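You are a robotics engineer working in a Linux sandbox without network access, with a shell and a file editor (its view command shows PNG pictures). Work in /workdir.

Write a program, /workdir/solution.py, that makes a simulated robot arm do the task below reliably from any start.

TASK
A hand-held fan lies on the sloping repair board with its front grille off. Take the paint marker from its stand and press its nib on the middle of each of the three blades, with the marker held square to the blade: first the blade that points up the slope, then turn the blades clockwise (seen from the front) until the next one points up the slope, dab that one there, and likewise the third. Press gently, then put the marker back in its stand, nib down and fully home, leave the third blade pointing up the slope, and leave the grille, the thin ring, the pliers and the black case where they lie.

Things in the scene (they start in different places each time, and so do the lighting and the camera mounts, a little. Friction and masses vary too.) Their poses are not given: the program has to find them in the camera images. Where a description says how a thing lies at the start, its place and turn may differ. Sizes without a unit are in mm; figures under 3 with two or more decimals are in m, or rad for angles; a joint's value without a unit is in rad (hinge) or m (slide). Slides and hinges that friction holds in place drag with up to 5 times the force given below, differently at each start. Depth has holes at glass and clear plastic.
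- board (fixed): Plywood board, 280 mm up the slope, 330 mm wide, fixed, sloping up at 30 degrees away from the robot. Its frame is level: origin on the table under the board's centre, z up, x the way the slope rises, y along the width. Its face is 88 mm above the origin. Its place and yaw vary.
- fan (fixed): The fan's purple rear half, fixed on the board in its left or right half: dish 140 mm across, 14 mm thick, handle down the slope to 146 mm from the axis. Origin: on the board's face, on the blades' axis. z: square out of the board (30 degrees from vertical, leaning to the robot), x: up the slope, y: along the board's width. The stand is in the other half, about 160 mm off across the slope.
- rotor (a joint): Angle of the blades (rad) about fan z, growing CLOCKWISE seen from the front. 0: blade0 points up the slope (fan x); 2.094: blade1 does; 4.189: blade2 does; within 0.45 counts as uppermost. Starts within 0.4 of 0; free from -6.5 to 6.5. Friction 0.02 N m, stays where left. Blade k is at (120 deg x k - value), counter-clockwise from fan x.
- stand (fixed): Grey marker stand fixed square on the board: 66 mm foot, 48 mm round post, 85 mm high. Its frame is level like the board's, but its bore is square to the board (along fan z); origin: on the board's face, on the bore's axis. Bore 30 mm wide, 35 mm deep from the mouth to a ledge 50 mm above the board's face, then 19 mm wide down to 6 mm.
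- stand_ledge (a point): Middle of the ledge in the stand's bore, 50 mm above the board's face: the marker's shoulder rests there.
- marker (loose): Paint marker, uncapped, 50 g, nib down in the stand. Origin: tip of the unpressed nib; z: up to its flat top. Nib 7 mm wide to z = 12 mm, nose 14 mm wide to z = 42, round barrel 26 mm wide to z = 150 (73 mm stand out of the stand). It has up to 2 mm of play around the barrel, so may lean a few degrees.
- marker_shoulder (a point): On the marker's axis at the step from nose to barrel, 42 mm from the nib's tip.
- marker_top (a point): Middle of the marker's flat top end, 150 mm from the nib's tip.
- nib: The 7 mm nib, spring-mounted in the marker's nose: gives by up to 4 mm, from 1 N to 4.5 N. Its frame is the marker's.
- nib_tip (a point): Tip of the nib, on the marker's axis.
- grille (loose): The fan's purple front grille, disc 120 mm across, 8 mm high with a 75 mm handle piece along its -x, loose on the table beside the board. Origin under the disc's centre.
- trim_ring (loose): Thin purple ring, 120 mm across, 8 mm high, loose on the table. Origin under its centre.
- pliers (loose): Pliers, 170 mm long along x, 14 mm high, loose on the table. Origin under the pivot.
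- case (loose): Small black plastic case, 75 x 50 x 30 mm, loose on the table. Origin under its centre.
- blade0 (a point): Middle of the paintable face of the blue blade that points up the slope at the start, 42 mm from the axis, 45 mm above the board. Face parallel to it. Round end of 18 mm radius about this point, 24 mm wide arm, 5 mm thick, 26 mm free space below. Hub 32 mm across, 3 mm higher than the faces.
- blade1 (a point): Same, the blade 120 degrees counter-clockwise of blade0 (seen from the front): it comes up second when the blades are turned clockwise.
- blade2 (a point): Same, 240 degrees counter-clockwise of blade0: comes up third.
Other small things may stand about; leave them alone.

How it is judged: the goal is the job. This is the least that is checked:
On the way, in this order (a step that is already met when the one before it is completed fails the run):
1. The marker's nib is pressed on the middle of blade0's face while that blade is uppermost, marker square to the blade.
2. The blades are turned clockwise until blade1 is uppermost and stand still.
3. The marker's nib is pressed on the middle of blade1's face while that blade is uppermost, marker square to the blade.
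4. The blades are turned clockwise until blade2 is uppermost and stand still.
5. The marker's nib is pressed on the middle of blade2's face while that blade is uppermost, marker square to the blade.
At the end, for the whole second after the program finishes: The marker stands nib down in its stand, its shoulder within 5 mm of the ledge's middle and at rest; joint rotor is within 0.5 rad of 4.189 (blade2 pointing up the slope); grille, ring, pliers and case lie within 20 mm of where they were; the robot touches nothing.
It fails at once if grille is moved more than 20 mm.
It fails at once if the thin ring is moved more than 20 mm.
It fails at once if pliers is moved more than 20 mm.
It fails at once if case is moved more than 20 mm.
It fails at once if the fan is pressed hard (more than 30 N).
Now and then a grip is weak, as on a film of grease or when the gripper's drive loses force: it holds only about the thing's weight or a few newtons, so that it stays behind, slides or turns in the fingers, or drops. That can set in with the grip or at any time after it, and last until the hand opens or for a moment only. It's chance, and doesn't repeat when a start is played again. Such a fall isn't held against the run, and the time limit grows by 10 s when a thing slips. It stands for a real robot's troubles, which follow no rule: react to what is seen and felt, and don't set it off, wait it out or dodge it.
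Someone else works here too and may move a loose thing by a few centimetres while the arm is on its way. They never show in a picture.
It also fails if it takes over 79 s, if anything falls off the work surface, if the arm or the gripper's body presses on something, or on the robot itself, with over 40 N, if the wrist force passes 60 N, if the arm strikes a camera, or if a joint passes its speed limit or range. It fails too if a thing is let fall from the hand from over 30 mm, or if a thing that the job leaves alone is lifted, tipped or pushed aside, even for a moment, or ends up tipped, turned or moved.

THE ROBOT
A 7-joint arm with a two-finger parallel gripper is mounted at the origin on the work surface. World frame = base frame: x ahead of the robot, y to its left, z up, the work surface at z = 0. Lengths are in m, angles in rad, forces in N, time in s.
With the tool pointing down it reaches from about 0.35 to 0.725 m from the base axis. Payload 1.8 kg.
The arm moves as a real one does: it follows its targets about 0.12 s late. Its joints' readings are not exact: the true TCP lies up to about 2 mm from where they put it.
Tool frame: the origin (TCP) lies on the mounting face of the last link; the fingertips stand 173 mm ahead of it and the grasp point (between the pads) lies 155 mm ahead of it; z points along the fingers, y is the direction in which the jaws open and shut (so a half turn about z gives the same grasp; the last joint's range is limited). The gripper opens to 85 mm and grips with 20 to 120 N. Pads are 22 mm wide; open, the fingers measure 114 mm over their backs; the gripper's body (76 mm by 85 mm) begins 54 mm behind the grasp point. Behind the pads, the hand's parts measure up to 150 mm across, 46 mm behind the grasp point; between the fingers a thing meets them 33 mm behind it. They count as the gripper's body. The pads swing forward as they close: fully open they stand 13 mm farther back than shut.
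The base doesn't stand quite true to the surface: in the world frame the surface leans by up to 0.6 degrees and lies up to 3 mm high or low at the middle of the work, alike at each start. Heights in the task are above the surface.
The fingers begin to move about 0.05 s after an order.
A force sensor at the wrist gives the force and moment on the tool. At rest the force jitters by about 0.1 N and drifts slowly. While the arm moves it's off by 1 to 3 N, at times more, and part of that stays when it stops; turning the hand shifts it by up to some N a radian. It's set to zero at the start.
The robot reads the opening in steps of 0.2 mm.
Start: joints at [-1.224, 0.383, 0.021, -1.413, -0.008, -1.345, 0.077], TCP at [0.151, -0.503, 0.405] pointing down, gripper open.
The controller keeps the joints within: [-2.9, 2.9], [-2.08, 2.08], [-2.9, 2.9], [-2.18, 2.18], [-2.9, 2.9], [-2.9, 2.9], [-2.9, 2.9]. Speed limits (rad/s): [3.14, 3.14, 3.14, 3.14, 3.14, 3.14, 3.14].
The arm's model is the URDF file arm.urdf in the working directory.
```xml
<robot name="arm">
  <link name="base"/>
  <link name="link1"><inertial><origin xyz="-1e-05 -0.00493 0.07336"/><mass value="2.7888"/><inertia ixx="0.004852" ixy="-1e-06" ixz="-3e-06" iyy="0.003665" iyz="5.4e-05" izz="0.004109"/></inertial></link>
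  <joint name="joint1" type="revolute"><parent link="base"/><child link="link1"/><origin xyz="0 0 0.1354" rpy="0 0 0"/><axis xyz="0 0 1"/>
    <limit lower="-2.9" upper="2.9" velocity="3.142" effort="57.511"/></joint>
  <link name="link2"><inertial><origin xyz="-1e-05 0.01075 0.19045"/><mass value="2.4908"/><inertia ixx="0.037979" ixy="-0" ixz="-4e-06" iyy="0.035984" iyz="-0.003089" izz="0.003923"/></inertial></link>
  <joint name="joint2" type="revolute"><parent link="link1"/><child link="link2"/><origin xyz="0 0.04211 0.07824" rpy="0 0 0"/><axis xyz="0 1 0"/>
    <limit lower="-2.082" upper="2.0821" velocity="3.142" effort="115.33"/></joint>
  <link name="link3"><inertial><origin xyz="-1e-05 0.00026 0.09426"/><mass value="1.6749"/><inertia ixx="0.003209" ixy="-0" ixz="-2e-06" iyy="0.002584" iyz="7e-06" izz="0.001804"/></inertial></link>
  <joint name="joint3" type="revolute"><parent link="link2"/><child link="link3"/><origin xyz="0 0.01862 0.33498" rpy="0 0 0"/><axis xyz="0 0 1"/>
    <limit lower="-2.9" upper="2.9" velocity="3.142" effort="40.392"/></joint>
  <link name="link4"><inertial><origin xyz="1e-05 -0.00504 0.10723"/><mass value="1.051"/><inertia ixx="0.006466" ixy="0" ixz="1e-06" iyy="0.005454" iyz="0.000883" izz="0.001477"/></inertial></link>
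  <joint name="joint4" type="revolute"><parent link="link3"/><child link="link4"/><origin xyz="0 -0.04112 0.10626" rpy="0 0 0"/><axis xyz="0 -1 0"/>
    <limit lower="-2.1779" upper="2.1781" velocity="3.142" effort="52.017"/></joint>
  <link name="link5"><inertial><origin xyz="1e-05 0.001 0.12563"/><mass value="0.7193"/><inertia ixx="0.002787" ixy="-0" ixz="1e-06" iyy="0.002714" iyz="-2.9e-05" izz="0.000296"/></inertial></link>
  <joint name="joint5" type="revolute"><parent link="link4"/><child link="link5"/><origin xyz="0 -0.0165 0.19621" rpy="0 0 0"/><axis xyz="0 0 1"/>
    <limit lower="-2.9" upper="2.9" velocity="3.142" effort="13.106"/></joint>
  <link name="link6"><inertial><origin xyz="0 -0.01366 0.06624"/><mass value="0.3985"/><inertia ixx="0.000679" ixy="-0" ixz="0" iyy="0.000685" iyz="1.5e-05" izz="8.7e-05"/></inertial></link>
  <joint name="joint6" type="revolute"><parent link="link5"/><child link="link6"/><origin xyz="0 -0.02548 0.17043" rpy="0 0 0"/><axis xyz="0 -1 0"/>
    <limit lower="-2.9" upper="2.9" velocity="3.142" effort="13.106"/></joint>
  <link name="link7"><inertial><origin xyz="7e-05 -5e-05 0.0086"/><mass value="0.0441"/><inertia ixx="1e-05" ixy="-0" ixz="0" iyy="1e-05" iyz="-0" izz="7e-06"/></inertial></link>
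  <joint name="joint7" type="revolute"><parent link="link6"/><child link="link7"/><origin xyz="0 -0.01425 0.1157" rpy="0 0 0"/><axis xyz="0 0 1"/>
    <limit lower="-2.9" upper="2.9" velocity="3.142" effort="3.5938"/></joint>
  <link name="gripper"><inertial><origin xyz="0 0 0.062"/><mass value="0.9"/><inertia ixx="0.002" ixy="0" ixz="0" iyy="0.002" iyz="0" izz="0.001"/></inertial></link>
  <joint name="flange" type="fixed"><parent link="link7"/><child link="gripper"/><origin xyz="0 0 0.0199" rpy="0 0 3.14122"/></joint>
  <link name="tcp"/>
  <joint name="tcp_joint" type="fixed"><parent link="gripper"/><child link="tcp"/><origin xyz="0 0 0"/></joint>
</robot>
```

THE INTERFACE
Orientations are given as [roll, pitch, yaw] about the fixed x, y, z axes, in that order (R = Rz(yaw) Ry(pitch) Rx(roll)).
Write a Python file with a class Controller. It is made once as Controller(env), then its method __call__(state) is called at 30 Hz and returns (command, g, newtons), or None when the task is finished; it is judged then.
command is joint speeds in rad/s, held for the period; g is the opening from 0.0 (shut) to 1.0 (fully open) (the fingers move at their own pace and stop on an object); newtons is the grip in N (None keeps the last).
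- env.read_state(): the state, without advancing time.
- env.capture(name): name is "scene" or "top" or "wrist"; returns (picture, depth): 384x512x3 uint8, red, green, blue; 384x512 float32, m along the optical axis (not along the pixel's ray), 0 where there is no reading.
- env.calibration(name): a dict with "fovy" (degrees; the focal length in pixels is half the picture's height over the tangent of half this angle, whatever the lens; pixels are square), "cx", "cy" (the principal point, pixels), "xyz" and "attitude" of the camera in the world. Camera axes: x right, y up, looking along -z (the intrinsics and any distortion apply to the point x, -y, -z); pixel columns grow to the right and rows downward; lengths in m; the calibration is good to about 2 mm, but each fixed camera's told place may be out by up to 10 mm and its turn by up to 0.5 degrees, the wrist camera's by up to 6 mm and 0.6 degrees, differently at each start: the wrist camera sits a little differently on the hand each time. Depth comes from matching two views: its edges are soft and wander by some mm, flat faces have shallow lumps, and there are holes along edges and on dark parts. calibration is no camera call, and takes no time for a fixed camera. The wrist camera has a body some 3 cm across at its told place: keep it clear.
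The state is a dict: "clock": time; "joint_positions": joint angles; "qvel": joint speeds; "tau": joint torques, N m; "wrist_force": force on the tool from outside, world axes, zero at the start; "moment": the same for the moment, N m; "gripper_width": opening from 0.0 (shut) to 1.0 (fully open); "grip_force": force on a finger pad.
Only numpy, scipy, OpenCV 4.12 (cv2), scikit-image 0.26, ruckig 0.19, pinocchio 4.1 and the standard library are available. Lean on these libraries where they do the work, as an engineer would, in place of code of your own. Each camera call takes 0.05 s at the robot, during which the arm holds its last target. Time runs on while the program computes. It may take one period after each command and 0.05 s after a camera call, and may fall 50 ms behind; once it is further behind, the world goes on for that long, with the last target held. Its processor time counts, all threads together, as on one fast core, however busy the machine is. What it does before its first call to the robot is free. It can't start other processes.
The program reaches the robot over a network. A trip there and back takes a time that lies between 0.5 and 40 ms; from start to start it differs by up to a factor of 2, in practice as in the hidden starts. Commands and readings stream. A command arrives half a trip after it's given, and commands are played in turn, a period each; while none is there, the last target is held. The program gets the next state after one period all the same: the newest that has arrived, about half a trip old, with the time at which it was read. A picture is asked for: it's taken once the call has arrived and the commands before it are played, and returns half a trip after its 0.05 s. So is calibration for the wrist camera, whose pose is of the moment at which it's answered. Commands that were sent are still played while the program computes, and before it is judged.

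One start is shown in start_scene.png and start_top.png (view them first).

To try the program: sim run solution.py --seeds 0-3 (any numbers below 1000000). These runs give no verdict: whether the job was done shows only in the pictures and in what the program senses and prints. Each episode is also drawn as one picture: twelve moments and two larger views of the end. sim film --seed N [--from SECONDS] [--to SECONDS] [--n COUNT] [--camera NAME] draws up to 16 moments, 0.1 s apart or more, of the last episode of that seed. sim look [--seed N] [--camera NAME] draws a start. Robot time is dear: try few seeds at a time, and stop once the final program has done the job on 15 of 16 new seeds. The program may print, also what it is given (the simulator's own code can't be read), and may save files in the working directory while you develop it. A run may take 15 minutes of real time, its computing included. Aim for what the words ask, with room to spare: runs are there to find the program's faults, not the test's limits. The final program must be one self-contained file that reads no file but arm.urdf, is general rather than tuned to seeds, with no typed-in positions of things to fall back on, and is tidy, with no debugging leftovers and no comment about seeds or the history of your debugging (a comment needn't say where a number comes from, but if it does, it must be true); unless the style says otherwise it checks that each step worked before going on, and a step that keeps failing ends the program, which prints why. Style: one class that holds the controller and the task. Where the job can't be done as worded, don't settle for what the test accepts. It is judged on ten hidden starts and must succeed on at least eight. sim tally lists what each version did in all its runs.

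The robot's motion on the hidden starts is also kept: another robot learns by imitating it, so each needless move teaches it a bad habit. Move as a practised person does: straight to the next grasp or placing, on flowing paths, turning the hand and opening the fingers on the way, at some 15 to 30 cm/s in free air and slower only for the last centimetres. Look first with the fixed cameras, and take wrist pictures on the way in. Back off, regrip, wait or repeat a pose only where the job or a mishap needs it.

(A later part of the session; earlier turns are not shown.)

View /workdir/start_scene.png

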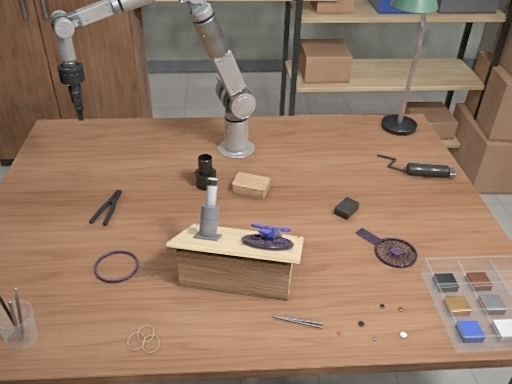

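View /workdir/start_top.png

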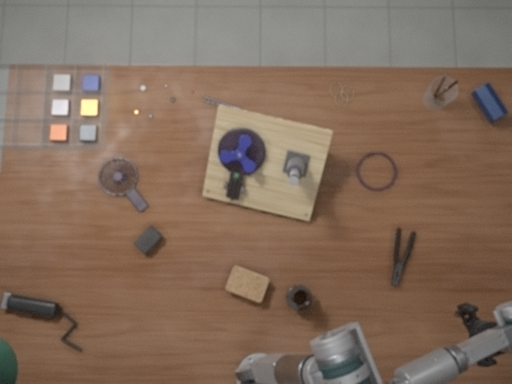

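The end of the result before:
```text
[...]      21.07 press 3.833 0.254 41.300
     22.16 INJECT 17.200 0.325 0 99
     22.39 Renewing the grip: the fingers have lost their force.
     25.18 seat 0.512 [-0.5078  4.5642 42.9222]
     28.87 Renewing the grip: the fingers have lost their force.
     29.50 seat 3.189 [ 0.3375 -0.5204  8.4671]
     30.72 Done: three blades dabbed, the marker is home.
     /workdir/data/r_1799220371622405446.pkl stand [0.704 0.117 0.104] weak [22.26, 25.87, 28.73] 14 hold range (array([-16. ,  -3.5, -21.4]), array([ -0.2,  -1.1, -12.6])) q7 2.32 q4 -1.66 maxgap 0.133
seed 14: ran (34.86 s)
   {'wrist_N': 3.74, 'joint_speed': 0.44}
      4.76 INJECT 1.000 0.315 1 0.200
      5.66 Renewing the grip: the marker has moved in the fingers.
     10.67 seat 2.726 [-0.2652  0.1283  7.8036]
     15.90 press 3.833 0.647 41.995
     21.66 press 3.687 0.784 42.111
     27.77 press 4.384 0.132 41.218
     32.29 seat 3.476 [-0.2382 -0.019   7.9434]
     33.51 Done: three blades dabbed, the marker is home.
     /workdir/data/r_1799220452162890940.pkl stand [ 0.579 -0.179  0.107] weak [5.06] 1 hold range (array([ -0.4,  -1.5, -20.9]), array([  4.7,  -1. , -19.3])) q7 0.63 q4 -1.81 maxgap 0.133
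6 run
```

```bash
cd /workdir; python3 - <<'E'
import pickle,numpy as np
np.set_printoptions(precision=1,suppress=True)
d=pickle.load(open('/workdir/data/r_1799220196297800932.pkl','rb'));print('\n'.join(d['lines']))
F=np.linalg.inv(d['fan'])
for l in d['log'][::2]:
    if 7.5<l[0]['clock']<11.1:print(round(l[0]['clock'],2),(F@l[3]@[0,0,.129,1])[:3]*1e3,F[:3,:3]@l[0]['wrist_force'],l[4],round(l[0]['gripper_width'],3),round(l[0]['grip_force'],1))
d=pickle.load(open('/workdir/data/r_1799220371622405446.pkl','rb'));print('\n'.join(d['lines'][-16:]))
print([(round(l[0]['clock'],2),round(l[0]['grip_force'],1),round(l[0]['gripper_width'],3)) for l in d['log'] if 28.6<l[0]['clock']<29.5])
E
sim film --seed 12 --from 8.6 --to 11.2 --n 12 --camera wrist
```

```bash
cd /workdir; cat solution.py
```

```text
  3.13 stand 166 [-2.3086 -4.3923  3.3153] 0.439 [0.5276 0.1524 0.1009]
  4.26 stand 283 [ 0.0827 -1.0487  3.7158] 0.296 [0.5269 0.1515 0.102 ]
  5.31 hold 1846 0.090 0.189 -22.519 0.191
  6.59 rotor 328 [ 4.4453 -0.0178  0.347 ] 0.651
  6.59 hold 1846 0.056 0.197 -22.495 0.178
  7.67 INJECT 3.000 0.311 1 99
  8.94 rotor 348 [-0.1581 -0.7416  0.342 ] 0.514
  8.94 hold 2105 -0.030 0.207 -31.205 0.192
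  8.94 Renewing the grip: the marker has moved in the fingers.
  9.19 hold 2107 -0.030 0.214 -31.216 0.200
  9.78 hold 2133 -0.032 0.216 -34.227 0.201
 10.99 Looking for the marker: the fingers did not close on the barrel.
 13.12 Stopped: the marker has fallen away from its stand
7.51 [ 40.  -13.1  45.1] [ 0.3 -0.   0. ] 0.0 0.291 49.2
7.58 [ 39.6 -13.3  44.3] [-0.3 -0.1 -0.2] 0.0 0.291 49.2
7.64 [ 39.6 -13.4  43.7] [-0.6 -0.   1.7] 0.0 0.291 49.3
7.71 [ 39.6 -13.4  43. ] [-0.4  0.1  2.1] 0.0 0.291 50.0
7.78 [ 39.7 -13.3  42.4] [-0.4  0.1  2.1] 0.0 0.304 50.0
7.84 [ 39.5 -13.1  41.5] [-0.7  0.1 -0.1] 0.0 0.312 50.0
7.91 [ 39.5 -13.5  40.8] [-0.2 -0.2  0.7] 0.0 0.312 50.0
7.97 [ 39.5 -13.5  40.2] [-0.4 -0.1  0.7] 0.0 0.312 50.0
8.04 [ 39.5 -13.4  39.5] [-0.7  0.2  0.7] 0.0 0.312 50.0
8.11 [ 39.5 -13.5  38.8] [-0.6 -0.   0.9] 0.0 0.312 50.0
8.18 [ 39.4 -13.4  38.2] [-0.4  0.1  0.3] 0.0 0.312 50.0
8.24 [ 39.4 -13.3  37.7] [-0.4  0.3  0.1] 0.0 0.312 50.0
8.31 [ 39.4 -13.4  37.5] [-0.3 -0.   0.6] 0.0 0.312 50.0
8.38 [ 39.4 -13.4  37.5] [-0.5 -0.   0.6] 0.0 0.312 50.0
8.44 [ 39.4 -13.4  37.5] [-0.6  0.1  0.6] 0.0 0.312 50.0
8.51 [ 39.4 -13.3  37.5] [-0.5  0.2  0.5] 0.0 0.312 50.0
8.57 [ 39.5 -13.4  37.5] [-0.6 -0.2  0.7] 0.0 0.312 50.0
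8.64 [ 39.4 -13.4  37.4] [-0.5  0.1  0.7] 0.0 0.312 50.0
8.71 [ 39.6 -13.3  37.1] [-0.7 -0.1  0.8] 0.0 0.312 50.0
8.78 [ 39.6 -13.3  36.6] [-0.8  0.3  1.2] 0.0 0.312 50.0
8.84 [ 39.4 -13.4  35.9] [-0.7  0.2  0.6] 0.0 0.312 50.0
8.91 [ 39.3 -13.2  35.5] [-0.7  0.1  0.7] 0.0 0.312 50.0
9.03 [ 39.4 -13.4  35.4] [-0.6  0.2  0.7] 0.0 0.312 50.0
9.09 [ 39.4 -13.3  35.4] [-0.6  0.1  0.7] 0.0 0.312 50.0
9.16 [ 39.4 -13.4  35.4] [-0.7  0.1  0.6] 0.0 0.312 50.0
9.28 [ 39.4 -13.3  35.4] [-0.5  0.2  0.8] 0.0 0.312 50.0
9.34 [ 39.4 -13.4  35.4] [-0.5  0.2  0.8] 0.0 0.312 50.0
9.41 [ 39.4 -13.4  35.2] [-0.9  0.1  1.1] 0.0 0.312 50.0
9.47 [ 39.7 -13.3  34.6] [-0.4  0.4  1.7] 0.0 0.312 50.0
9.54 [ 39.5 -13.4  33.5] [-0.4 -0.1  0.8] 0.0 0.312 50.0
9.61 [ 39.4 -13.2  32.8] [-0.2  0.2  0.7] 0.0 0.312 50.0
9.68 [ 39.3 -13.3  32.5] [-0.3  0.   0.7] 0.0 0.312 50.0
9.74 [ 39.4 -13.4  32.5] [-0.4  0.1  0.9] 0.0 0.312 50.0
9.86 [ 39.4 -13.4  32.4] [-0.5 -0.1  1.2] 0.42 0.312 0.2
9.93 [ 39.5 -13.2  32.4] [-0.7 -0.1  0.5] 0.42 0.379 0.0
9.99 [ 39.5 -13.3  32.4] [-0.3  0.2  0.4] 0.42 0.419 0.1
10.06 [ 39.5 -13.2  32.4] [-0.2 -0.2  0.3] 0.42 0.419 0.1
10.12 [ 39.5 -13.3  32.4] [-0.4  0.1 -0.1] 0.42 0.419 0.1
10.19 [ 39.3 -12.6  32.8] [-0.  -0.2 -0.1] 0.42 0.419 0.1
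10.26 [ 38.1 -12.3  34.5] [-0.5  0.7 -0.5] 0.42 0.419 0.1
10.32 [ 37.2 -13.9  37.4] [ 0.7 -0.2 -0.8] 0.42 0.419 0.1
10.39 [ 36.3 -14.6  40.2] [-0.7  0.3  0.4] 0.42 0.419 0.1
10.46 [ 36.7 -14.5  42.6] [-0.3  0.5  0.4] 0.42 0.419 0.0
10.53 [ 37.5 -14.1  44.1] [-0.6 -0.1  0.6] 0.42 0.419 0.0
10.59 [ 38.1 -13.8  44.8] [-0.1  0.1  0.1] 0.0 0.419 0.0
10.66 [ 38.4 -13.7  45.1] [-0.2  0.1  0.5] 0.0 0.403 0.0
10.72 [ 38.7 -13.6  45.3] [-0.5 -0.4  0.1] 0.0 0.293 0.0
10.79 [ 38.9 -13.5  45.4] [-0.4 -0.4  0.1] 0.0 0.177 0.0
10.86 [ 39.1 -13.5  45.5] [-0.1  0.1  0.3] 0.0 0.059 0.0
10.93 [ 39.2 -13.4  45.5] [-0.3 -0.1  0.4] 0.0 0.0 0.0
10.99 [ 39.3 -13.4  45.6] [-0.1 -0.3  0.4] 1.0 0.0 0.0
11.06 [ 39.3 -13.4  45.6] [-0.3 -0.2  0.2] 1.0 0.017 0.0
 22.16 INJECT 17.200 0.325 0 99
 22.39 Renewing the grip: the fingers have lost their force.
 22.59 hold 1287 -12.255 -1.272 -13.707 0.316
 23.21 hold 1218 -14.077 -1.081 -12.580 0.345
 25.02 hold 1310 -15.706 -1.315 -17.624 0.247
 25.18 hold 1363 -15.963 -1.495 -19.724 0.262
 25.18 seat 0.512 [-0.5078  4.5642 42.9222]
 25.93 hold 1420 -14.414 -3.420 -21.136 0.226
 27.85 hold 1426 -14.321 -3.474 -21.138 0.229
 28.87 Renewing the grip: the fingers have lost their force.
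 29.07 hold 1373 -14.279 -3.259 -21.297 0.184
 29.07 hold 1372 -14.288 -3.206 -21.370 0.178
 29.50 hold 1366 -14.119 -3.165 -21.310 0.184
 29.50 seat 3.189 [ 0.3375 -0.5204  8.4671]
 30.72 home 1723 [-0.0024 -0.0011  0.1582]
 30.72 Done: three blades dabbed, the marker is home.
[(28.63, 50.5, 0.291), (28.67, 51.4, 0.291), (28.7, 37.6, 0.293), (28.73, 11.1, 0.301), (28.77, 5.8, 0.301), (28.8, 4.9, 0.301), (28.83, 4.5, 0.304), (28.87, 4.6, 0.304), (28.9, 4.6, 0.304), (28.93, 4.5, 0.304), (28.97, 4.5, 0.304), (29.0, 4.5, 0.304), (29.03, 4.5, 0.304), (29.07, 4.5, 0.304), (29.2, 4.5, 0.304), (29.23, 52.1, 0.291), (29.27, 49.0, 0.291), (29.3, 49.1, 0.291), (29.33, 49.1, 0.291), (29.37, 49.1, 0.291), (29.4, 49.3, 0.291), (29.43, 49.3, 0.291), (29.47, 49.3, 0.291)]
picture: /workdir/pics/part_1_12.png
```

```text
"""Dab the three blades of a hand-held fan with a paint marker, then put the marker back."""
from collections import deque
from types import SimpleNamespace

import cv2
import numpy as np
import pinocchio as pin
import ruckig
from scipy.optimize import least_squares
from scipy.spatial.transform import Rotation

DT = 1 / 30
THIRD = 2 * np.pi / 3
EX, EY, EZ = np.eye(3)

# Robot. The hand frame is the tool frame moved to the grasp point.
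START_JOINTS = [-1.224, 0.383, 0.021, -1.413, -0.008, -1.345, 0.077]
GRASP_AHEAD, WRIST_BEHIND = 0.155, 0.29
JAW_SPAN, PAD_HALF_WIDTH, OPEN_TIP_AHEAD = 0.085, 0.011, 0.005
WORK_POSTURE = np.array([1.2, 0.55, -1.2, -1.7, 0.0, -0.8, 1.6])
REST_WEIGHTS = np.array([1.0, 3.5, 0.5, 0.0])
LAST_JOINT_ROOM = 2.5

# Things. Heights (_H) are measured square to the board's face.
BOARD_SLOPE = np.radians(30)
MOUTH_H, LEDGE_H, POST_R, BORE_R = 0.085, 0.050, 0.024, 0.015
MARKER_LEN, SHOULDER, BARREL_R, NOSE_R = 0.150, 0.042, 0.013, 0.007
BLADE_H, BLADE_ORBIT, BLADE_R, ARM_HALF_WIDTH = 0.045, 0.042, 0.018, 0.012
NIB_STIFFNESS = 875.0

# Heights of the nib's tip.
SEATED_H = LEDGE_H - SHOULDER
ON_RIM_H = MOUTH_H - SHOULDER
CARRY_H = MOUTH_H + 0.025
HOVER_H = BLADE_H + 0.020
SWEEP_H = 0.0235  # the nose meets the blade's edge, the wet nib touches nothing

# The way the job is done.
TOP_BEHIND_GRASP = 0.021
GRIP_FORCE, READY_OPENING, LOOSE_OPENING = 50.0, 0.65, 0.42
PRESS_FORCE, BUMP_FORCE = 4.2, 15.0
SWEEP_ORBIT = 0.037
NOSE_LAG = np.arccos((BLADE_ORBIT ** 2 + SWEEP_ORBIT ** 2 - (BLADE_R + NOSE_R) ** 2) / (2 * BLADE_ORBIT * SWEEP_ORBIT))
UPPERMOST = 0.25
MAX_MISHAPS = 6
FREE_SPEED, NEAR_SPEED, SWEEP_SPEED, TOUCH_SPEED = 0.30, 0.16, 0.075, 0.010


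class Controller:
    """Runs the task as a generator that is stepped once per control period."""

    class Failure(Exception):
        """The job cannot go on."""

    class Slipped(Exception):
        """The marker is still in the hand, but needs a new grip."""

    class Lost(Exception):
        """The marker has left the hand."""

    def __init__(self, env):
        self.env = env
        self.model = pin.buildModelFromUrdf("arm.urdf")
        tcp = self.model.frames[self.model.getFrameId("tcp")]
        self.hand_id = self.model.addFrame(pin.Frame(
            "hand", tcp.parentJoint, tcp.placement * self.shift(0, 0, GRASP_AHEAD), pin.FrameType.OP_FRAME))
        self.data = self.model.createData()

        self.state = env.read_state()
        self.forces = deque(maxlen=15)
        self.q = np.array(START_JOINTS)     # the joint targets
        self.target = self.hand_at(self.q)  # the hand's target now
        self.goal = self.target.copy()      # the hand's target when all strokes have ended
        self.strokes = []
        self.rest = self.q.copy()
        self.rest_rate = self.travel_left = 0.0
        self.opening = 1.0

        self.mount = self.wrist_rays = None
        self.stand = self.fan = None
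        self.rotor = 0.0
        self.spin = 0.0                     # the hand's turn about the marker's axis
        self.hold = self.usual_hold()       # the marker's pose in the hand
        self.holding = False
        self.weak_ticks = 0
        self.dabbed = 0
        self.steps = self.task()

    def __call__(self, state):
        self.state = state
        self.forces.append(np.array(state["wrist_force"]))
        try:
            mishap = self.feel()
            if mishap:
                self.steps.throw(mishap)
            else:
                next(self.steps)
        except StopIteration:
            return None
        except (self.Failure, self.Slipped, self.Lost) as why:
            print(f"Stopped: {why}")
            return None
        self.advance_strokes()
        return self.joint_speeds(), self.opening, GRIP_FORCE

    def feel(self):
        """The mishap, if any, that the fingers or the wrist sensor report."""
        weak = self.holding and self.state["grip_force"] < 0.3 * GRIP_FORCE
        self.weak_ticks = self.weak_ticks + 1 if weak else 0
        if self.holding and self.state["gripper_width"] * JAW_SPAN < 1.4 * BARREL_R:
            self.holding = False
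            return self.Lost("the fingers are empty")
        if self.weak_ticks == 5:
            return self.Slipped("the fingers have lost their force")
        if self.strokes and np.linalg.norm(self.forces[-1]) > BUMP_FORCE:
            self.give_way()
            return (self.Slipped if self.holding else self.Failure)("the hand ran into something")
        return None

    # ------------------------------------------------------------------ task

    def task(self):
        self.survey()
        self.calibrate_wrist()
        self.choose_spin()
        step = self.reach_for_marker
        for _ in range(MAX_MISHAPS + 1):
            try:
                yield from step()
                if self.dabbed < 3:
                    yield from self.paint()
                if self.holding:
                    yield from self.put_back()
                    yield from self.leave()
                print("Done: three blades dabbed, the marker is home.")
                return
            except self.Slipped as why:
                print(f"Renewing the grip: {why}.")
                step = self.renew_grip
            except self.Lost as why:
                print(f"Looking for the marker: {why}.")
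                step = self.fetch_marker
            self.halt()
        raise self.Failure("the marker cannot be held")

    def reach_for_marker(self):
        """Come in over the stand, look at it on the way down, and take the marker."""
        self.opening = READY_OPENING
        self.move_nib(self.stand, [0, 0, SEATED_H + 0.110], FREE_SPEED)
        yield from self.until_within(0.030)
        self.move_nib(self.stand, [0, 0, SEATED_H], 0.12)
        yield from self.until_within(0.098)
        self.locate_stand(self.look())
        yield from self.take_marker()

    def take_marker(self):
        """Grip the marker where it rests in the stand and draw it out."""
        self.hold = self.usual_hold()
        self.move_nib(self.stand, [0, 0, SEATED_H], 0.12)
        yield from self.settle(0.002)
        self.locate_stand(self.look())
        self.move_nib(self.stand, [0, 0, SEATED_H], NEAR_SPEED)
        yield from self.close_on_marker()
        self.move_nib(self.stand, [0, 0, CARRY_H], NEAR_SPEED)
        yield from self.until_within(0.035)
        self.check_hold(self.look())
        yield from self.until_within(0.020)

    def close_on_marker(self):
        self.opening = 0.0
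        widths = deque([1.0] * 3, maxlen=3)
        for _ in range(45):
            yield
            widths.append(self.state["gripper_width"])
            if widths[-1] < 0.38 and np.ptp(widths) < 0.006:
                break
        if abs(widths[-1] * JAW_SPAN - 2 * BARREL_R) > 0.005:
            raise self.Lost("the fingers did not close on the barrel")
        self.holding = True

    def paint(self):
        """Dab the blades that are left, turning each one up first."""
        height = self.goal_in(self.fan)[2]
        spot = self.orbit(self.gap_angle() if self.needs_turn() else self.blade_angle(), HOVER_H)
        self.move_nib(self.fan, [spot[0], spot[1], height], FREE_SPEED)
        if height > HOVER_H + 0.01:
            yield from self.until_within(self.distance_to_go() - 0.060)
        self.move_nib(self.fan, spot, NEAR_SPEED)
        yield from self.until_within(0.008)
        self.inspect()
        while self.dabbed < 3:
            for _ in range(4):
                if self.needs_turn():
                    yield from self.turn()
                elif abs(self.blade_angle()) > 0.45:
                    raise self.Failure(f"blade {self.dabbed} is not at the top")
                elif (yield from self.dab()):
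                    break
            else:
                raise self.Failure(f"blade {self.dabbed} could not be turned up and dabbed")
            self.dabbed += 1

    def blade_angle(self):
        """Where the next blade to be dabbed is, counter-clockwise from the top."""
        return self.dabbed * THIRD - self.rotor

    def gap_angle(self):
        return self.blade_angle() - THIRD / 2

    def needs_turn(self):
        return self.dabbed > 0 and self.blade_angle() > UPPERMOST

    def dab(self):
        """Press the nib on the middle of the next blade; say whether it met the middle."""
        angle = self.blade_angle()
        self.move_nib(self.fan, self.orbit(angle, BLADE_H + 0.003), 0.07)
        yield from self.settle(0.0025)
        zero = np.median(self.forces, axis=0)
        self.move_nib(self.fan, self.orbit(angle, BLADE_H - 0.006), TOUCH_SPEED)
        yield from self.until_touch(zero, self.fan, 2.6)
        self.halt()
        yield from self.wait(0.3)
        short = PRESS_FORCE - self.push(zero, self.fan, 4)
        if short > 0.6:
            self.move_along(self.fan, -min(short / NIB_STIFFNESS, 0.002), TOUCH_SPEED)
            yield from self.wait(0.3)
        yield from self.wait(0.15)
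        force = self.push(zero, self.fan, 5)
        self.inspect()
        miss = np.hypot(*(self.nib_in(self.fan) - self.orbit(self.blade_angle(), 0))[:2])
        print("press", force, miss * 1000, self.nib_in(self.fan)[2] * 1000)
        if force < 0.65 * PRESS_FORCE:
            raise self.Slipped("it does not carry the press")
        if miss < 0.005:
            return True
        self.move_along(self.fan, 0.012, NEAR_SPEED)
        yield from self.until_within(0.002)
        return False

    def turn(self):
        """Push the last dabbed blade on with the marker's nose until the next one is at the top."""
        start, end = self.gap_angle(), NOSE_LAG - THIRD - 0.03
        self.move_along(self.fan, BLADE_H + 0.014 - self.goal_in(self.fan)[2], NEAR_SPEED)
        yield from self.until_within(0.011)
        self.move_nib(self.fan, self.orbit(start, BLADE_H + 0.014, SWEEP_ORBIT), NEAR_SPEED)
        yield from self.until_within(0.016)
        self.move_nib(self.fan, self.orbit(start, SWEEP_H, SWEEP_ORBIT), NEAR_SPEED)
        yield from self.until_within(0.010)
        self.sweep(start, end)
        if start - end > THIRD / 2:
            yield from self.until_within(SWEEP_ORBIT * np.radians(48))
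            self.inspect()
        yield from self.until_within(0.0005)
        yield from self.rise_from_gap(-THIRD / 2, HOVER_H)
        self.move_nib(self.fan, self.orbit(0, HOVER_H), NEAR_SPEED)
        yield from self.until_within(0.004)
        self.inspect()

    def rise_from_gap(self, angle, height):
        """Lift the nose out of the gap at this angle. It catches if it rises while touching a blade."""
        self.move_nib(self.fan, self.orbit(angle, SWEEP_H, SWEEP_ORBIT), NEAR_SPEED)
        yield from self.until_within(0.007)
        self.move_along(self.fan, height - SWEEP_H, NEAR_SPEED)
        yield from self.until_within(height - BLADE_H + 0.002)

    def inspect(self):
        view = self.look()
        self.locate_rotor(view)
        self.check_hold(view)

    def put_back(self):
        """Carry the marker to the stand, push it home and let go."""
        nib = self.goal_in(self.stand)
        if np.hypot(*nib[:2]) > BORE_R:
            self.move_along(self.stand, CARRY_H - nib[2], NEAR_SPEED)
            far = np.hypot(*nib[:2]) > 0.12
            yield from self.until_within(CARRY_H - (BLADE_H + 0.008 if far else MOUTH_H + 0.010))
            self.move_nib(self.stand, [0, 0, CARRY_H], FREE_SPEED)
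            yield from self.until_within(0.006)
        self.hold = self.measure_hold(self.look())
        for offset in [(0, 0), (0, 0), (0, 2), (0, -2), (2, 0), (-2, 0), (0, 4), (0, -4)]:
            if (yield from self.insert(np.array(offset) / 1000)):
                break
        else:
            raise self.Failure("the marker does not go into its stand")
        self.holding = False
        self.opening = READY_OPENING
        yield from self.wait(0.2)

    def insert(self, offset):
        """Lower the marker into the bore by feel; say whether it is home."""
        height = self.goal_in(self.stand)[2]
        if height > ON_RIM_H - 0.012:
            self.move_nib(self.stand, [*offset, max(ON_RIM_H + 0.004, height)], NEAR_SPEED)
            self.move_nib(self.stand, [*offset, ON_RIM_H + 0.004], 0.12)
            yield from self.settle(0.001)
        zero, slide = np.median(self.forces, axis=0), self.slide(self.hold)
        for height, speed in ((ON_RIM_H - 0.008, 0.022), (SEATED_H + 0.004, 0.05), (SEATED_H - 0.0005, 0.012)):
            if self.goal_in(self.stand)[2] > height:
                self.move_nib(self.stand, [*offset, height], speed)
                stopped = yield from self.until_touch(zero, self.stand, 3.5, 0.001 if height > SEATED_H else 0.0)
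                # A weak grip lets the marker ride up instead of passing the force on.
                if stopped or (height > SWEEP_H and self.slide(self.measure_hold(self.look())) < slide - 0.002):
                    self.give_way()
                    break
        yield from self.wait(0.1)
        self.hold = self.measure_hold(self.look())
        print("seat", self.push(zero, self.stand), self.nib_in(self.stand) * 1000)
        if self.nib_in(self.stand)[2] < SEATED_H + 0.002:
            return True
        if self.slide(self.hold) < slide - 0.002:
            yield from self.open_and_close()
        if self.nib_in(self.stand)[2] > ON_RIM_H - 0.008:
            self.move_along(self.stand, ON_RIM_H + 0.004 - self.goal_in(self.stand)[2], NEAR_SPEED)
            yield from self.until_within(0.001)
        return False

    def leave(self):
        self.move_along(self.stand, 0.075, NEAR_SPEED)
        yield from self.until_within(0.0)
        if not self.is_home(self.find_top(self.look())):
            raise self.Lost("it is not home in its stand")

    # --------------------------------------------------------------- mishaps

    def renew_grip(self):
        """Grip anew: on the spot if the marker stands on its nib, otherwise in the stand."""
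        yield from self.wait(0.2)
        self.hold = self.measure_hold(self.look())
        if np.hypot(*self.nib_in(self.stand)[:2]) > BORE_R:
            standing = yield from self.stands_on_nib()
            if standing:
                yield from self.open_and_close()
            yield from self.rise_clear()
            if standing and self.hold_is_good():
                return
        if self.dabbed < 3:
            yield from self.put_back()
            yield from self.take_marker()

    def stands_on_nib(self):
        """Push the hand down the barrel a little, to find out whether the marker would stay if let go."""
        if abs(self.tilt(self.hold)) > np.radians(7):
            return False
        zero, slide = np.median(self.forces, axis=0), self.slide(self.hold)
        self.move_along(self.goal * self.hold, -max(slide, 0.003), 0.025)
        touched = yield from self.until_touch(zero, self.fan, 2.0)
        self.halt()
        yield from self.wait(0.2)
< truncated lines 350-564 >
....actInv(self.hand().act(self.hold.translation))
            misses.append(np.hypot(*miss[:2]))
            if self.distance_to_go() < 0.001:
                if max(misses) < tolerance and abs(miss[2]) < 0.004:
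                    return
                patience -= DT
            yield

    def solve(self, pose, q, rest, rounds):
        """Inverse kinematics from q; the spare freedom keeps the first four joints near those of rest."""
        pull = 0.003 * np.eye(7)[:4] * REST_WEIGHTS[:, None]
        q = q.copy()
        for _ in range(rounds):
            error = self.step_between(self.hand_at(q), pose)
            jacobian = pin.computeFrameJacobian(self.model, self.data, q, self.hand_id, pin.LOCAL_WORLD_ALIGNED)
            spare = np.linalg.svd(jacobian)[2][6]
            step = jacobian.T @ np.linalg.solve(jacobian @ jacobian.T + 1e-5 * np.eye(6), error)
            step += 0.5 * spare * ((pull @ spare) @ (pull @ (rest - q - step))) / np.sum((pull @ spare) ** 2)
            q += step / max(1.0, np.abs(step).max() / 0.3)
        return q

    def joint_speeds(self):
        """Speeds that take the joint targets to the hand's target in one period."""
        travel = np.linalg.norm(self.step_between(self.hand_at(self.q), self.target)[:3])
        travel = min(travel, self.travel_left)
        self.travel_left -= travel
        self.rest += travel * self.rest_rate
        q = self.solve(self.target, self.q, self.rest, 3)
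        q = np.clip(q, self.model.lowerPositionLimit + 0.02, self.model.upperPositionLimit - 0.02)
        speeds = (q - self.q) / DT
        speeds /= max(1.0, np.abs(speeds).max() / 2.2)
        self.q += speeds * DT
        return speeds

    # ------------------------------------------------------------ perception

    @staticmethod
    def camera_model(calibration):
        """Camera pose and each pixel's ray, scaled to unit depth."""
        focal = 192 / np.tan(np.radians(calibration["fovy"]) / 2)
        rows, cols = np.mgrid[:384, :512]
        rays = np.dstack([(cols - calibration["cx"]) / focal, (calibration["cy"] - rows) / focal,
                          -np.ones(rows.shape)]).astype(np.float32)
        turn = Rotation.from_euler("xyz", calibration["attitude"]).as_matrix()
        return pin.SE3(turn, np.array(calibration["xyz"], float)), rays

    @staticmethod
    def cloud(pose, points):
        return cv2.transform(points, pose.homogeneous[:3])

    def refit_frame(self, frame, points, bands):
        """Lay a frame (z out of the face, x up the slope) on the points near its xy plane."""
        origin, normal = frame.translation, frame.rotation[:, 2]
        for band in bands:
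            face = points[np.abs((points - origin) @ normal) < band]
            if len(face) < 50:
                raise self.Failure("the board's face is not in view")
            middle = face.mean(axis=0)
            normal = np.linalg.eigh(np.cov(face.T))[1][:, 0]
            normal = normal * np.sign(normal[2])
            origin = origin - normal * ((origin - middle) @ normal)
        across = np.cross(normal, EZ)
        across /= np.linalg.norm(across)
        return pin.SE3(np.c_[np.cross(across, normal), across, normal], origin)

    @staticmethod
    def largest_blob(mask):
        count, labels, stats, _ = cv2.connectedComponentsWithStats(mask.astype(np.uint8))
        if count < 2:
            return np.zeros(mask.shape, bool)
        return labels == 1 + stats[1:, cv2.CC_STAT_AREA].argmax()

    def survey(self):
        """Find the board, the stand and the rotor in the top camera."""
        picture, depth = self.env.capture("top")
        camera, rays = self.camera_model(self.env.calibration("top"))
        depth = cv2.medianBlur(depth, 3)
        points = self.cloud(camera, rays * depth[..., None])
        smooth = cv2.blur(points, (7, 7))
        normals = np.cross(cv2.Sobel(smooth, -1, 0, 1, ksize=5), cv2.Sobel(smooth, -1, 1, 0, ksize=5))
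        normals /= np.linalg.norm(normals, axis=2, keepdims=True) + 1e-12
        height = points[..., 2]
        sloping = (np.abs(np.arccos(np.clip(normals[..., 2], -1, 1)) - BOARD_SLOPE) < 0.15) & (height > 0.02) & (height < 0.2)
        face = self.largest_blob(sloping)
        if face.sum() < 500:
            raise self.Failure("the board was not found")
        guess = pin.SE3(pin.Quaternion.FromTwoVectors(EZ, normals[face].mean(axis=0).astype(float)).matrix(),
                        points[face].mean(axis=0).astype(float))
        board = self.refit_frame(guess, points[face], (0.015, 0.006))
        local = self.cloud(board.inverse(), points)
        over = (np.abs(local[..., 0]) < 0.17) & (np.abs(local[..., 1]) < 0.25) & (depth > 0)
        board = self.refit_frame(board, points[over & (height > 0.03)], (0.006, 0.005))
        local = self.cloud(board.inverse(), points)
        blue = picture[..., 2] > 1.25 * picture[..., :2].max(axis=2)
        blades = local[self.largest_blob(over & blue & (np.abs(local[..., 2] - BLADE_H) < 0.015))]
        top = local[self.largest_blob(over & (np.abs(local[..., 2] - SEATED_H - MARKER_LEN) < 0.02))]
        if len(blades) < 100 or len(top) < 10:
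            raise self.Failure("the blades or the marker were not found")
        hub = blades[:, :2].mean(axis=0)
        spokes = (blades[:, :2] - hub) @ [1, 1j]
        self.rotor = -np.angle(np.sum(spokes ** 3)) / 3
        self.fan = board * self.shift(*hub, 0)
        self.stand = board * self.shift(*top[:, :2].mean(axis=0), 0)

    def calibrate_wrist(self):
        """Correct the wrist camera's place on the hand from the outline of the open fingertips."""
        picture, depth = self.env.capture("wrist")
        told, self.wrist_rays = self.camera_model(self.env.calibration("wrist"))
        self.mount = self.hand_at(self.env.read_state()["joint_positions"]).inverse() * told
        points = self.cloud(self.mount, self.wrist_rays * depth[..., None])
        shade = np.log(picture.mean(axis=2, dtype=np.float32) + 10)

        def edge(profile):
            """Place of the steepest step, to a part of a pixel."""
            slope = np.abs(np.diff(profile))
            peak = 1 + slope[1:-1].argmax()
            return peak + 0.5 + (slope[peak + 1] - slope[peak - 1]) / slope[peak - 1:peak + 2].sum()

        normals, offsets = [], []
        for side in (-1, 1):
            corner = np.array([PAD_HALF_WIDTH, side * JAW_SPAN / 2, OPEN_TIP_AHEAD])
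            finger = self.largest_blob((depth > 0) & (np.linalg.norm(points - corner, axis=2) < 0.04))
            if finger.sum() < 300:
                raise self.Failure("the wrist camera does not see the fingers")
            top = np.flatnonzero(finger.sum(axis=1) >= 8)[0]
            col = int(np.flatnonzero(finger[top + 2]).mean()) + 2 * side
            end = (top - 6 + edge(shade[top - 6:top + 7, col - 2:col + 3].mean(axis=1)), col)
            row = top + 18
            cols = np.flatnonzero(finger[row - 2:row + 3].any(axis=0))
            inner = cols[0] if side > 0 else cols[-1]
            lip = (row, inner - 6 + edge(shade[row - 4:row + 5, inner - 6:inner + 7].mean(axis=0)))
            for (v, u), along in ((end, EY), (lip, EX)):
                ray = cv2.getRectSubPix(self.wrist_rays, (1, 1), (float(u), float(v)))[0, 0]
                normal = np.cross(self.mount.rotation @ ray, along)
                normals.append(normal / np.linalg.norm(normal))
                offsets.append(normals[-1] @ corner)
        place = np.linalg.lstsq(np.array(normals), np.array(offsets), rcond=None)[0]
        self.mount.translation = place

    def look(self):
        """Take a wrist picture; its moment lies between the readings before and after the call."""
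        before = self.env.read_state()
        depth = self.env.capture("wrist")[1]
        after = self.env.read_state()
        part = max(0.0, 1 - 0.05 / (after["clock"] - before["clock"]))
        hand = self.hand_at((1 - part) * before["joint_positions"] + part * after["joint_positions"])
        depth = cv2.medianBlur(depth, 3)
        return SimpleNamespace(camera=hand * self.mount, hand=hand, valid=depth > 0,
                               points=self.wrist_rays * depth[..., None])

    def relevel(self, view, frame):
        """Refit a frame to the board's face around it."""
        points = self.cloud(view.camera, np.ascontiguousarray(view.points[::4, ::4]))[view.valid[::4, ::4]]
        local = (points - frame.translation) @ frame.rotation
        close = (np.linalg.norm(local[:, :2], axis=1) < 0.15) & (np.abs(local[:, 2]) < 0.035)
        counts, bins = np.histogram(local[close, 2], bins=35, range=(-0.035, 0.035))
        counts = np.convolve(counts, [1, 1, 1], "same")
        level = bins[np.flatnonzero(counts >= 0.4 * counts.max())[0]] + 0.002
        return self.refit_frame(frame * self.shift(0, 0, level), points[close], (0.006, 0.003, 0.002))

    def outline(self, view, frame, height, radius, band):
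        """Points (x, y) of the frame where a flat face at this height falls away."""
        x, y, z = cv2.split(self.cloud(frame.inverse() * view.camera, view.points))
        face = view.valid & (np.abs(z - height) < band) & (cv2.magnitude(x, y) < radius)
        face = cv2.morphologyEx(face.astype(np.uint8), cv2.MORPH_OPEN, np.ones((3, 3)))
        lower = cv2.dilate((view.valid & (z < height - 2 * band)).astype(np.uint8), np.ones((7, 7)))
        higher = cv2.dilate((view.valid & (z > height + 2 * band)).astype(np.uint8), np.ones((9, 9)))
        rim = (face > cv2.erode(face, np.ones((3, 3)))) & (lower > higher)
        return np.c_[x[rim], y[rim]].astype(float)

    @staticmethod
    def fit(residuals, guess, scale=0.001):
        """Robust least squares; returns the solution and the median miss."""
        result = least_squares(residuals, guess, loss="cauchy", f_scale=0.001, x_scale=scale, max_nfev=30)
        return result.x, np.median(np.abs(result.fun))

    def locate_stand(self, view):
        """Fit the ring of the stand's mouth. The fan, on the same board, takes the same correction."""
        frame = self.relevel(view, self.stand)
        rim = self.outline(view, frame, MOUTH_H, 0.065, 0.003)
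        if len(rim) < 40:
            raise self.Failure("the stand is not in the wrist camera's view")
        outer, _ = self.fit(lambda x: np.linalg.norm(rim - x, axis=1) - POST_R, (rim.min(axis=0) + rim.max(axis=0)) / 2)
        ring, miss = self.fit(lambda x: np.abs(np.linalg.norm(rim - x[:2], axis=1) - (POST_R + BORE_R) / 2) - x[2],
                              np.r_[outer, (POST_R - BORE_R) / 2])
        if miss > 0.0015:
            raise self.Failure("the stand's mouth was not recognised")
        stand = frame * self.shift(*ring[:2], 0)
        self.fan = stand * self.stand.inverse() * self.fan
        self.stand = stand
        print("stand", len(rim), ring * 1000, miss * 1000, self.stand.translation)

    def locate_rotor(self, view):
        """Fit the blades' outline. They look alike, but never turn a full third between two pictures."""
        frame = self.relevel(view, self.fan)
        rim = self.outline(view, frame, BLADE_H, 0.080, 0.005) @ [1, 1j]
        if len(rim) < 50:
            raise self.Failure("the blades are not in the wrist camera's view")

        def distance(x):
            spoke = (rim - x[0] - 1j * x[1]) * np.exp(1j * x[2])
            spoke = spoke * np.exp(-1j * THIRD * np.round(np.angle(spoke) / THIRD))
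            arm = np.abs(spoke - np.clip(spoke.real, 0, BLADE_ORBIT)) - ARM_HALF_WIDTH
            return np.minimum(arm, np.abs(spoke - BLADE_ORBIT) - BLADE_R)

        angle = min(self.rotor + np.radians(np.arange(-20, 100, 4)),
                    key=lambda a: np.minimum(np.abs(distance([0, 0, a])), 0.01).sum())
        rotor, miss = self.fit(distance, [0, 0, angle], [0.001, 0.001, 0.02])
        if miss > 0.002:
            raise self.Failure("the blades were not recognised")
        self.fan = frame * self.shift(*rotor[:2], 0)
        self.rotor = rotor[2]
        print("rotor", len(rim), rotor * [1000, 1000, 1], miss * 1000)

    def find_top(self, view):
        """Middle of the top of a marker that stands in the stand, in the stand's frame, or None."""
        local = self.cloud(self.stand.inverse() * view.camera, view.points)
        in_hand = self.cloud(self.mount, view.points)
        marker = self.largest_blob(view.valid & (in_hand[..., 2] > 0.020) & (local[..., 2] > MOUTH_H + 0.030)
                                   & (np.hypot(local[..., 0], local[..., 1]) < 0.065))
        if marker.sum() < 300:
            return None
        points = local[marker].astype(float)
        top = points[points[:, 2] > np.percentile(points[:, 2], 90) - 0.008]
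        print("home", len(points), np.median(top, axis=0))
        return np.median(top, axis=0)

    @staticmethod
    def is_home(top):
        return top is not None and abs(top[2] - SEATED_H - MARKER_LEN) < 0.003

    def measure_hold(self, view):
        """The marker's pose in the hand. Between the pads it can only slide, and tilt about the hand's y."""
        points = self.cloud(self.mount, view.points)
        points = points[view.valid & (np.abs(points[..., 1]) < 0.009)][::3].astype(float)
        local = (points - view.hand.actInv(self.stand.translation)) @ view.hand.rotation.T @ self.stand.rotation
        on_stand = (np.hypot(local[:, 0], local[:, 1]) < 2 * POST_R) & (local[:, 2] < MOUTH_H + 0.004)
        points = points[~on_stand & (points[:, 2] > -0.040) & (np.linalg.norm(points, axis=1) < 0.075)]
        if len(points) < 100:
            raise self.Lost("it is not seen between the fingers")
        bulge = np.sqrt(BARREL_R ** 2 - points[:, 1] ** 2)

        def coordinates(tilt):
            """For each point: the axis' offset if it is on the barrel, the top's place if it is on the top."""
            c, s = np.cos(tilt), np.sin(tilt)
            return c * points[:, 0] - s * points[:, 2] - bulge, s * points[:, 0] + c * points[:, 2]

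        def vote(tilt):
            peaks = []
            for values in coordinates(tilt):
                counts = np.convolve(np.bincount(((values + 0.1) * 1000).astype(int)), [1, 1], "valid")
                peaks.append((counts.max(), (counts.argmax() + 1) / 1000 - 0.1))
            return peaks[0][0] + peaks[1][0], peaks[0][1], peaks[1][1], tilt

        def distance(x):
            across, along = coordinates(x[2])
            return np.maximum(across - x[0], x[1] - along)

        _, *guess = max(vote(tilt) for tilt in self.tilt(self.hold) + np.radians(np.arange(-42, 43, 3)))
        (across, top, tilt), miss = self.fit(distance, guess, [0.001, 0.001, 0.02])
        if miss > 0.002:
            raise self.Lost("it is not recognised between the fingers")
        tilted = pin.exp3(tilt * EY)
        print("hold", len(points), np.degrees(tilt), across * 1000, top * 1000, miss * 1000)
        return pin.SE3(tilted @ self.usual_hold().rotation, tilted @ np.array([across, 0, top + MARKER_LEN]))
```

View /workdir/pics/part_1_12.png

```bash
cd /workdir; sed -n 345,568p solution.py
```

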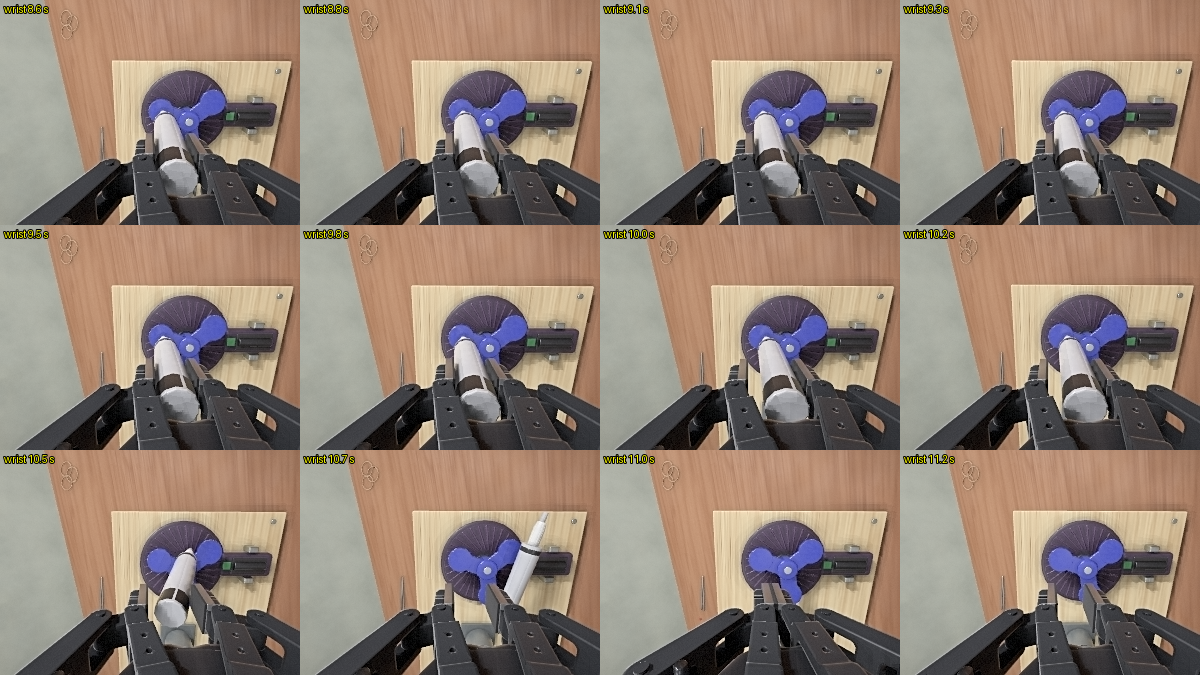

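```text
        zero, slide = np.median(self.forces, axis=0), self.slide(self.hold)
        self.move_along(self.goal * self.hold, -max(slide, 0.003), 0.025)
        touched = yield from self.until_touch(zero, self.fan, 2.0)
        self.halt()
        yield from self.wait(0.2)
        self.hold = self.measure_hold(self.look())
        return touched or self.slide(self.hold) < slide - 0.002

    def open_and_close(self):
        """Loosen the fingers round a marker that rests on something, and grip it at the usual depth."""
        self.holding = False
        self.opening = LOOSE_OPENING
        yield from self.wait(0.15)
        self.move_along(self.goal * self.hold, -self.slide(self.hold), 0.05)
        yield from self.until_within(0.0)
        yield from self.wait(0.1)
        yield from self.close_on_marker()
        self.hold = self.measure_hold(self.look())

    def rise_clear(self):
        """Bring the nib above the blades, and above the stand if that is near."""
        height = CARRY_H if np.hypot(*self.nib_in(self.stand)[:2]) < 0.09 else HOVER_H
        nib = self.nib_in(self.fan)
        if np.hypot(*nib[:2]) < BLADE_ORBIT + BLADE_R + NOSE_R:
            self.locate_rotor(self.look())
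            if nib[2] < BLADE_H - 0.008:
                gaps_on = np.round((np.arctan2(nib[1], nib[0]) - self.gap_angle()) / THIRD)
                yield from self.rise_from_gap(self.gap_angle() + gaps_on * THIRD, height)
        self.move_along(self.fan, max(0.0, height - self.goal_in(self.fan)[2]), NEAR_SPEED)
        yield from self.until_within(0.005)

    def fetch_marker(self):
        """Take up a marker that has stayed in the stand, be it home or perched on the mouth."""
        self.holding = False
        self.hold = self.usual_hold()
        self.opening = 1.0
        yield from self.wait(0.2)
        self.move_along(self.stand, max(0.0, CARRY_H - self.goal_in(self.stand)[2]), NEAR_SPEED)
        yield from self.until_within(0.010)
        self.move_nib(self.stand, [0, 0, CARRY_H], FREE_SPEED)
        yield from self.until_within(0.0)
        top = self.find_top(self.look())
        if top is None:
            raise self.Failure("the marker has fallen away from its stand")
        if not self.is_home(top):
            axis = top - [0, 0, LEDGE_H + 0.010]
            lean = pin.SE3(pin.Quaternion.FromTwoVectors(EZ, axis).matrix(), top)
            marker = self.stand * lean * self.shift(0, 0, -MARKER_LEN)
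            self.move_nib(marker, [0, 0, 0.055], NEAR_SPEED)
            yield from self.until_within(0.003)
            self.move_nib(marker, [0, 0, 0], 0.08)
            yield from self.settle(0.002)
            yield from self.close_on_marker()
            self.move_nib(self.stand, [0, 0, ON_RIM_H + 0.012], 0.05)
            yield from self.until_within(0.0)
        if self.dabbed < 3:
            if self.holding:
                yield from self.put_back()
            yield from self.take_marker()

    # ---------------------------------------------------- the marker in the hand

    def usual_hold(self):
        """The marker along the fingers, the jaws opening up and down the slope."""
        turn = np.array([[0.0, -1, 0], [-1, 0, 0], [0, 0, -1]]) @ pin.exp3(self.spin * EZ)
        return pin.SE3(turn, (MARKER_LEN - TOP_BEHIND_GRASP) * EZ)

    def choose_spin(self):
        """Turn the hand about the marker as far as is needed to keep the last joint off its limit."""
        middle = (self.stand.translation + self.fan.translation) / 2 + 0.47 * self.stand.rotation[:, 2]
        work = WORK_POSTURE + np.arctan2(middle[1], middle[0]) * np.eye(7)[0]
        poses = [frame * self.shift(0, 0, CARRY_H) * self.hold.inverse() for frame in (self.stand, self.fan)]
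        reached = [self.solve(pose, work, work, 25) for pose in poses]
        last, work = [q[6] for q in reached], reached[0]
        self.travel_left = np.linalg.norm(poses[0].translation - self.target.translation)
        self.rest_rate = (work - self.rest) / self.travel_left
        self.spin = -max(0.0, max(last) - LAST_JOINT_ROOM)
        self.hold = self.usual_hold()

    def check_hold(self, view):
        """Follow the marker's pose in the hand; a grip that has given too much is to be renewed."""
        hold = self.measure_hold(view)
        moved = np.linalg.norm(hold.translation - self.hold.translation)
        self.hold = hold if moved > 0.002 else pin.SE3.Interpolate(self.hold, hold, 0.5)
        if not self.hold_is_good():
            raise self.Slipped("the marker has moved in the fingers")

    def hold_is_good(self):
        return np.linalg.norm(self.hold.translation - self.usual_hold().translation) < 0.008

    @staticmethod
    def slide(hold):
        """How far the marker has slid out of the fingers."""
        return -hold.translation @ hold.rotation[:, 2] - (MARKER_LEN - TOP_BEHIND_GRASP)

    @staticmethod
    def tilt(hold):
        """How far the marker has turned between the pads."""
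        return np.arctan2(-hold.rotation[0, 2], -hold.rotation[2, 2])

    # ---------------------------------------------------------------- motion

    @staticmethod
    def shift(x, y, z):
        return pin.SE3(np.eye(3), np.array([x, y, z], float))

    def hand_at(self, q):
        pin.framesForwardKinematics(self.model, self.data, np.asarray(q, float))
        return self.data.oMf[self.hand_id].copy()

    def hand(self):
        return self.hand_at(self.state["joint_positions"])

    def nib_in(self, frame):
        """Where the joint readings put the unpressed nib, in the given frame."""
        return frame.actInv(self.hand().act(self.hold.translation))

    def goal_in(self, frame):
        """Where the nib is bound for, in the given frame."""
        return frame.actInv(self.goal.act(self.hold.translation))

    def push(self, zero, frame, samples=2):
        """Force on the tool along the frame's z."""
        return (np.mean(list(self.forces)[-samples:], axis=0) - zero) @ frame.rotation[:, 2]

    @staticmethod
    def orbit(angle, height, radius=BLADE_ORBIT):
        """Point of the fan frame, at an angle counter-clockwise from the top."""
        return np.array([radius * np.cos(angle), radius * np.sin(angle), height])

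    def add_stroke(self, length, speed, path):
        """Start a jerk-limited stroke. path(0..1) gives its shift and turn so far.

        Strokes that run at the same time add up, which rounds corners and blends in corrections.
        """
        request = ruckig.InputParameter(1)
        request.target_position = [max(length, 1e-6)]
        request.max_velocity, request.max_acceleration, request.max_jerk = [speed], [0.6], [3.0]
        profile = ruckig.Trajectory(1)
        ruckig.Ruckig(1).calculate(request, profile)
        self.strokes.append(SimpleNamespace(
            profile=profile, length=max(length, 1e-6), path=path, time=0.0, part=0.0))
        self.goal = self.displaced(self.goal, path(1.0))

    @staticmethod
    def displaced(pose, step):
        return pin.SE3(pin.exp3(step[3:]) @ pose.rotation, pose.translation + step[:3])

    @staticmethod
    def step_between(start, end):
        return np.r_[end.translation - start.translation, pin.log3(end.rotation @ start.rotation.T)]

    def move_hand(self, pose, speed):
        step = self.step_between(self.goal, pose)
        length = max(np.linalg.norm(step[:3]), 0.2 * np.linalg.norm(step[3:]))
        self.add_stroke(length, speed, lambda part: part * step)

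    def move_nib(self, frame, point, speed):
        """Send the nib to a point of a frame on the board, the marker square to the board."""
        self.move_hand(frame * self.shift(*point) * self.hold.inverse(), speed)

    def move_along(self, frame, distance, speed):
        self.move_hand(self.shift(*frame.rotation[:, 2] * distance) * self.goal, speed)

    def sweep(self, start, end):
        """Carry the nib round the fan's axis."""
        axes = self.fan.rotation.copy()

        def path(part):
            shift = self.orbit(start + part * (end - start), 0, SWEEP_ORBIT) - self.orbit(start, 0, SWEEP_ORBIT)
            return np.r_[axes @ shift, 0, 0, 0]
        self.add_stroke(SWEEP_ORBIT * abs(end - start), SWEEP_SPEED, path)

    def advance_strokes(self):
        for stroke in self.strokes:
            stroke.time = min(stroke.time + DT, stroke.profile.duration)
            part = stroke.profile.at_time(stroke.time)[0][0] / stroke.length
            self.target = self.displaced(self.target, stroke.path(part) - stroke.path(stroke.part))
            stroke.part = part
        self.strokes = [s for s in self.strokes if s.time < s.profile.duration]
        if not self.strokes:
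            self.goal = self.target.copy()

    def halt(self):
        self.strokes = []
        self.goal = self.target.copy()

    def give_way(self):
        """Stop, and take back what the target has run ahead of the arm along the force."""
        self.halt()
        direction = self.forces[-1] / np.linalg.norm(self.forces[-1])
        lead = max(0.0, (self.hand().translation - self.target.translation) @ direction)
        self.target = self.shift(*direction * lead) * self.target
        self.goal = self.target.copy()

    def distance_to_go(self):
        return max((s.length * (1 - s.part) for s in self.strokes), default=0.0)

    def until_within(self, distance):
        """Wait until no stroke has more than this far to go."""
        while self.strokes and self.distance_to_go() >= distance:
            yield

    def until_touch(self, zero, frame, force, distance=0.0):
        """As until_within, but end early, returning True, when the tool is pushed back with this force."""
        while self.strokes and self.distance_to_go() >= distance:
            if self.push(zero, frame) > force:
                return True
            yield
        return False

    def wait(self, seconds):
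        for _ in range(round(seconds / DT)):
            yield

    def settle(self, tolerance, patience=1.5):
        """Finish the strokes, then wait a limited time for the nib to stay on the goal's line."""
        misses = deque([np.inf] * 5, maxlen=5)
        while patience > 0:
            miss = (self.goal * self.hold).actInv(self.hand().act(self.hold.translation))
            misses.append(np.hypot(*miss[:2]))
            if self.distance_to_go() < 0.001:
                if max(misses) < tolerance and abs(miss[2]) < 0.004:
                    return
```

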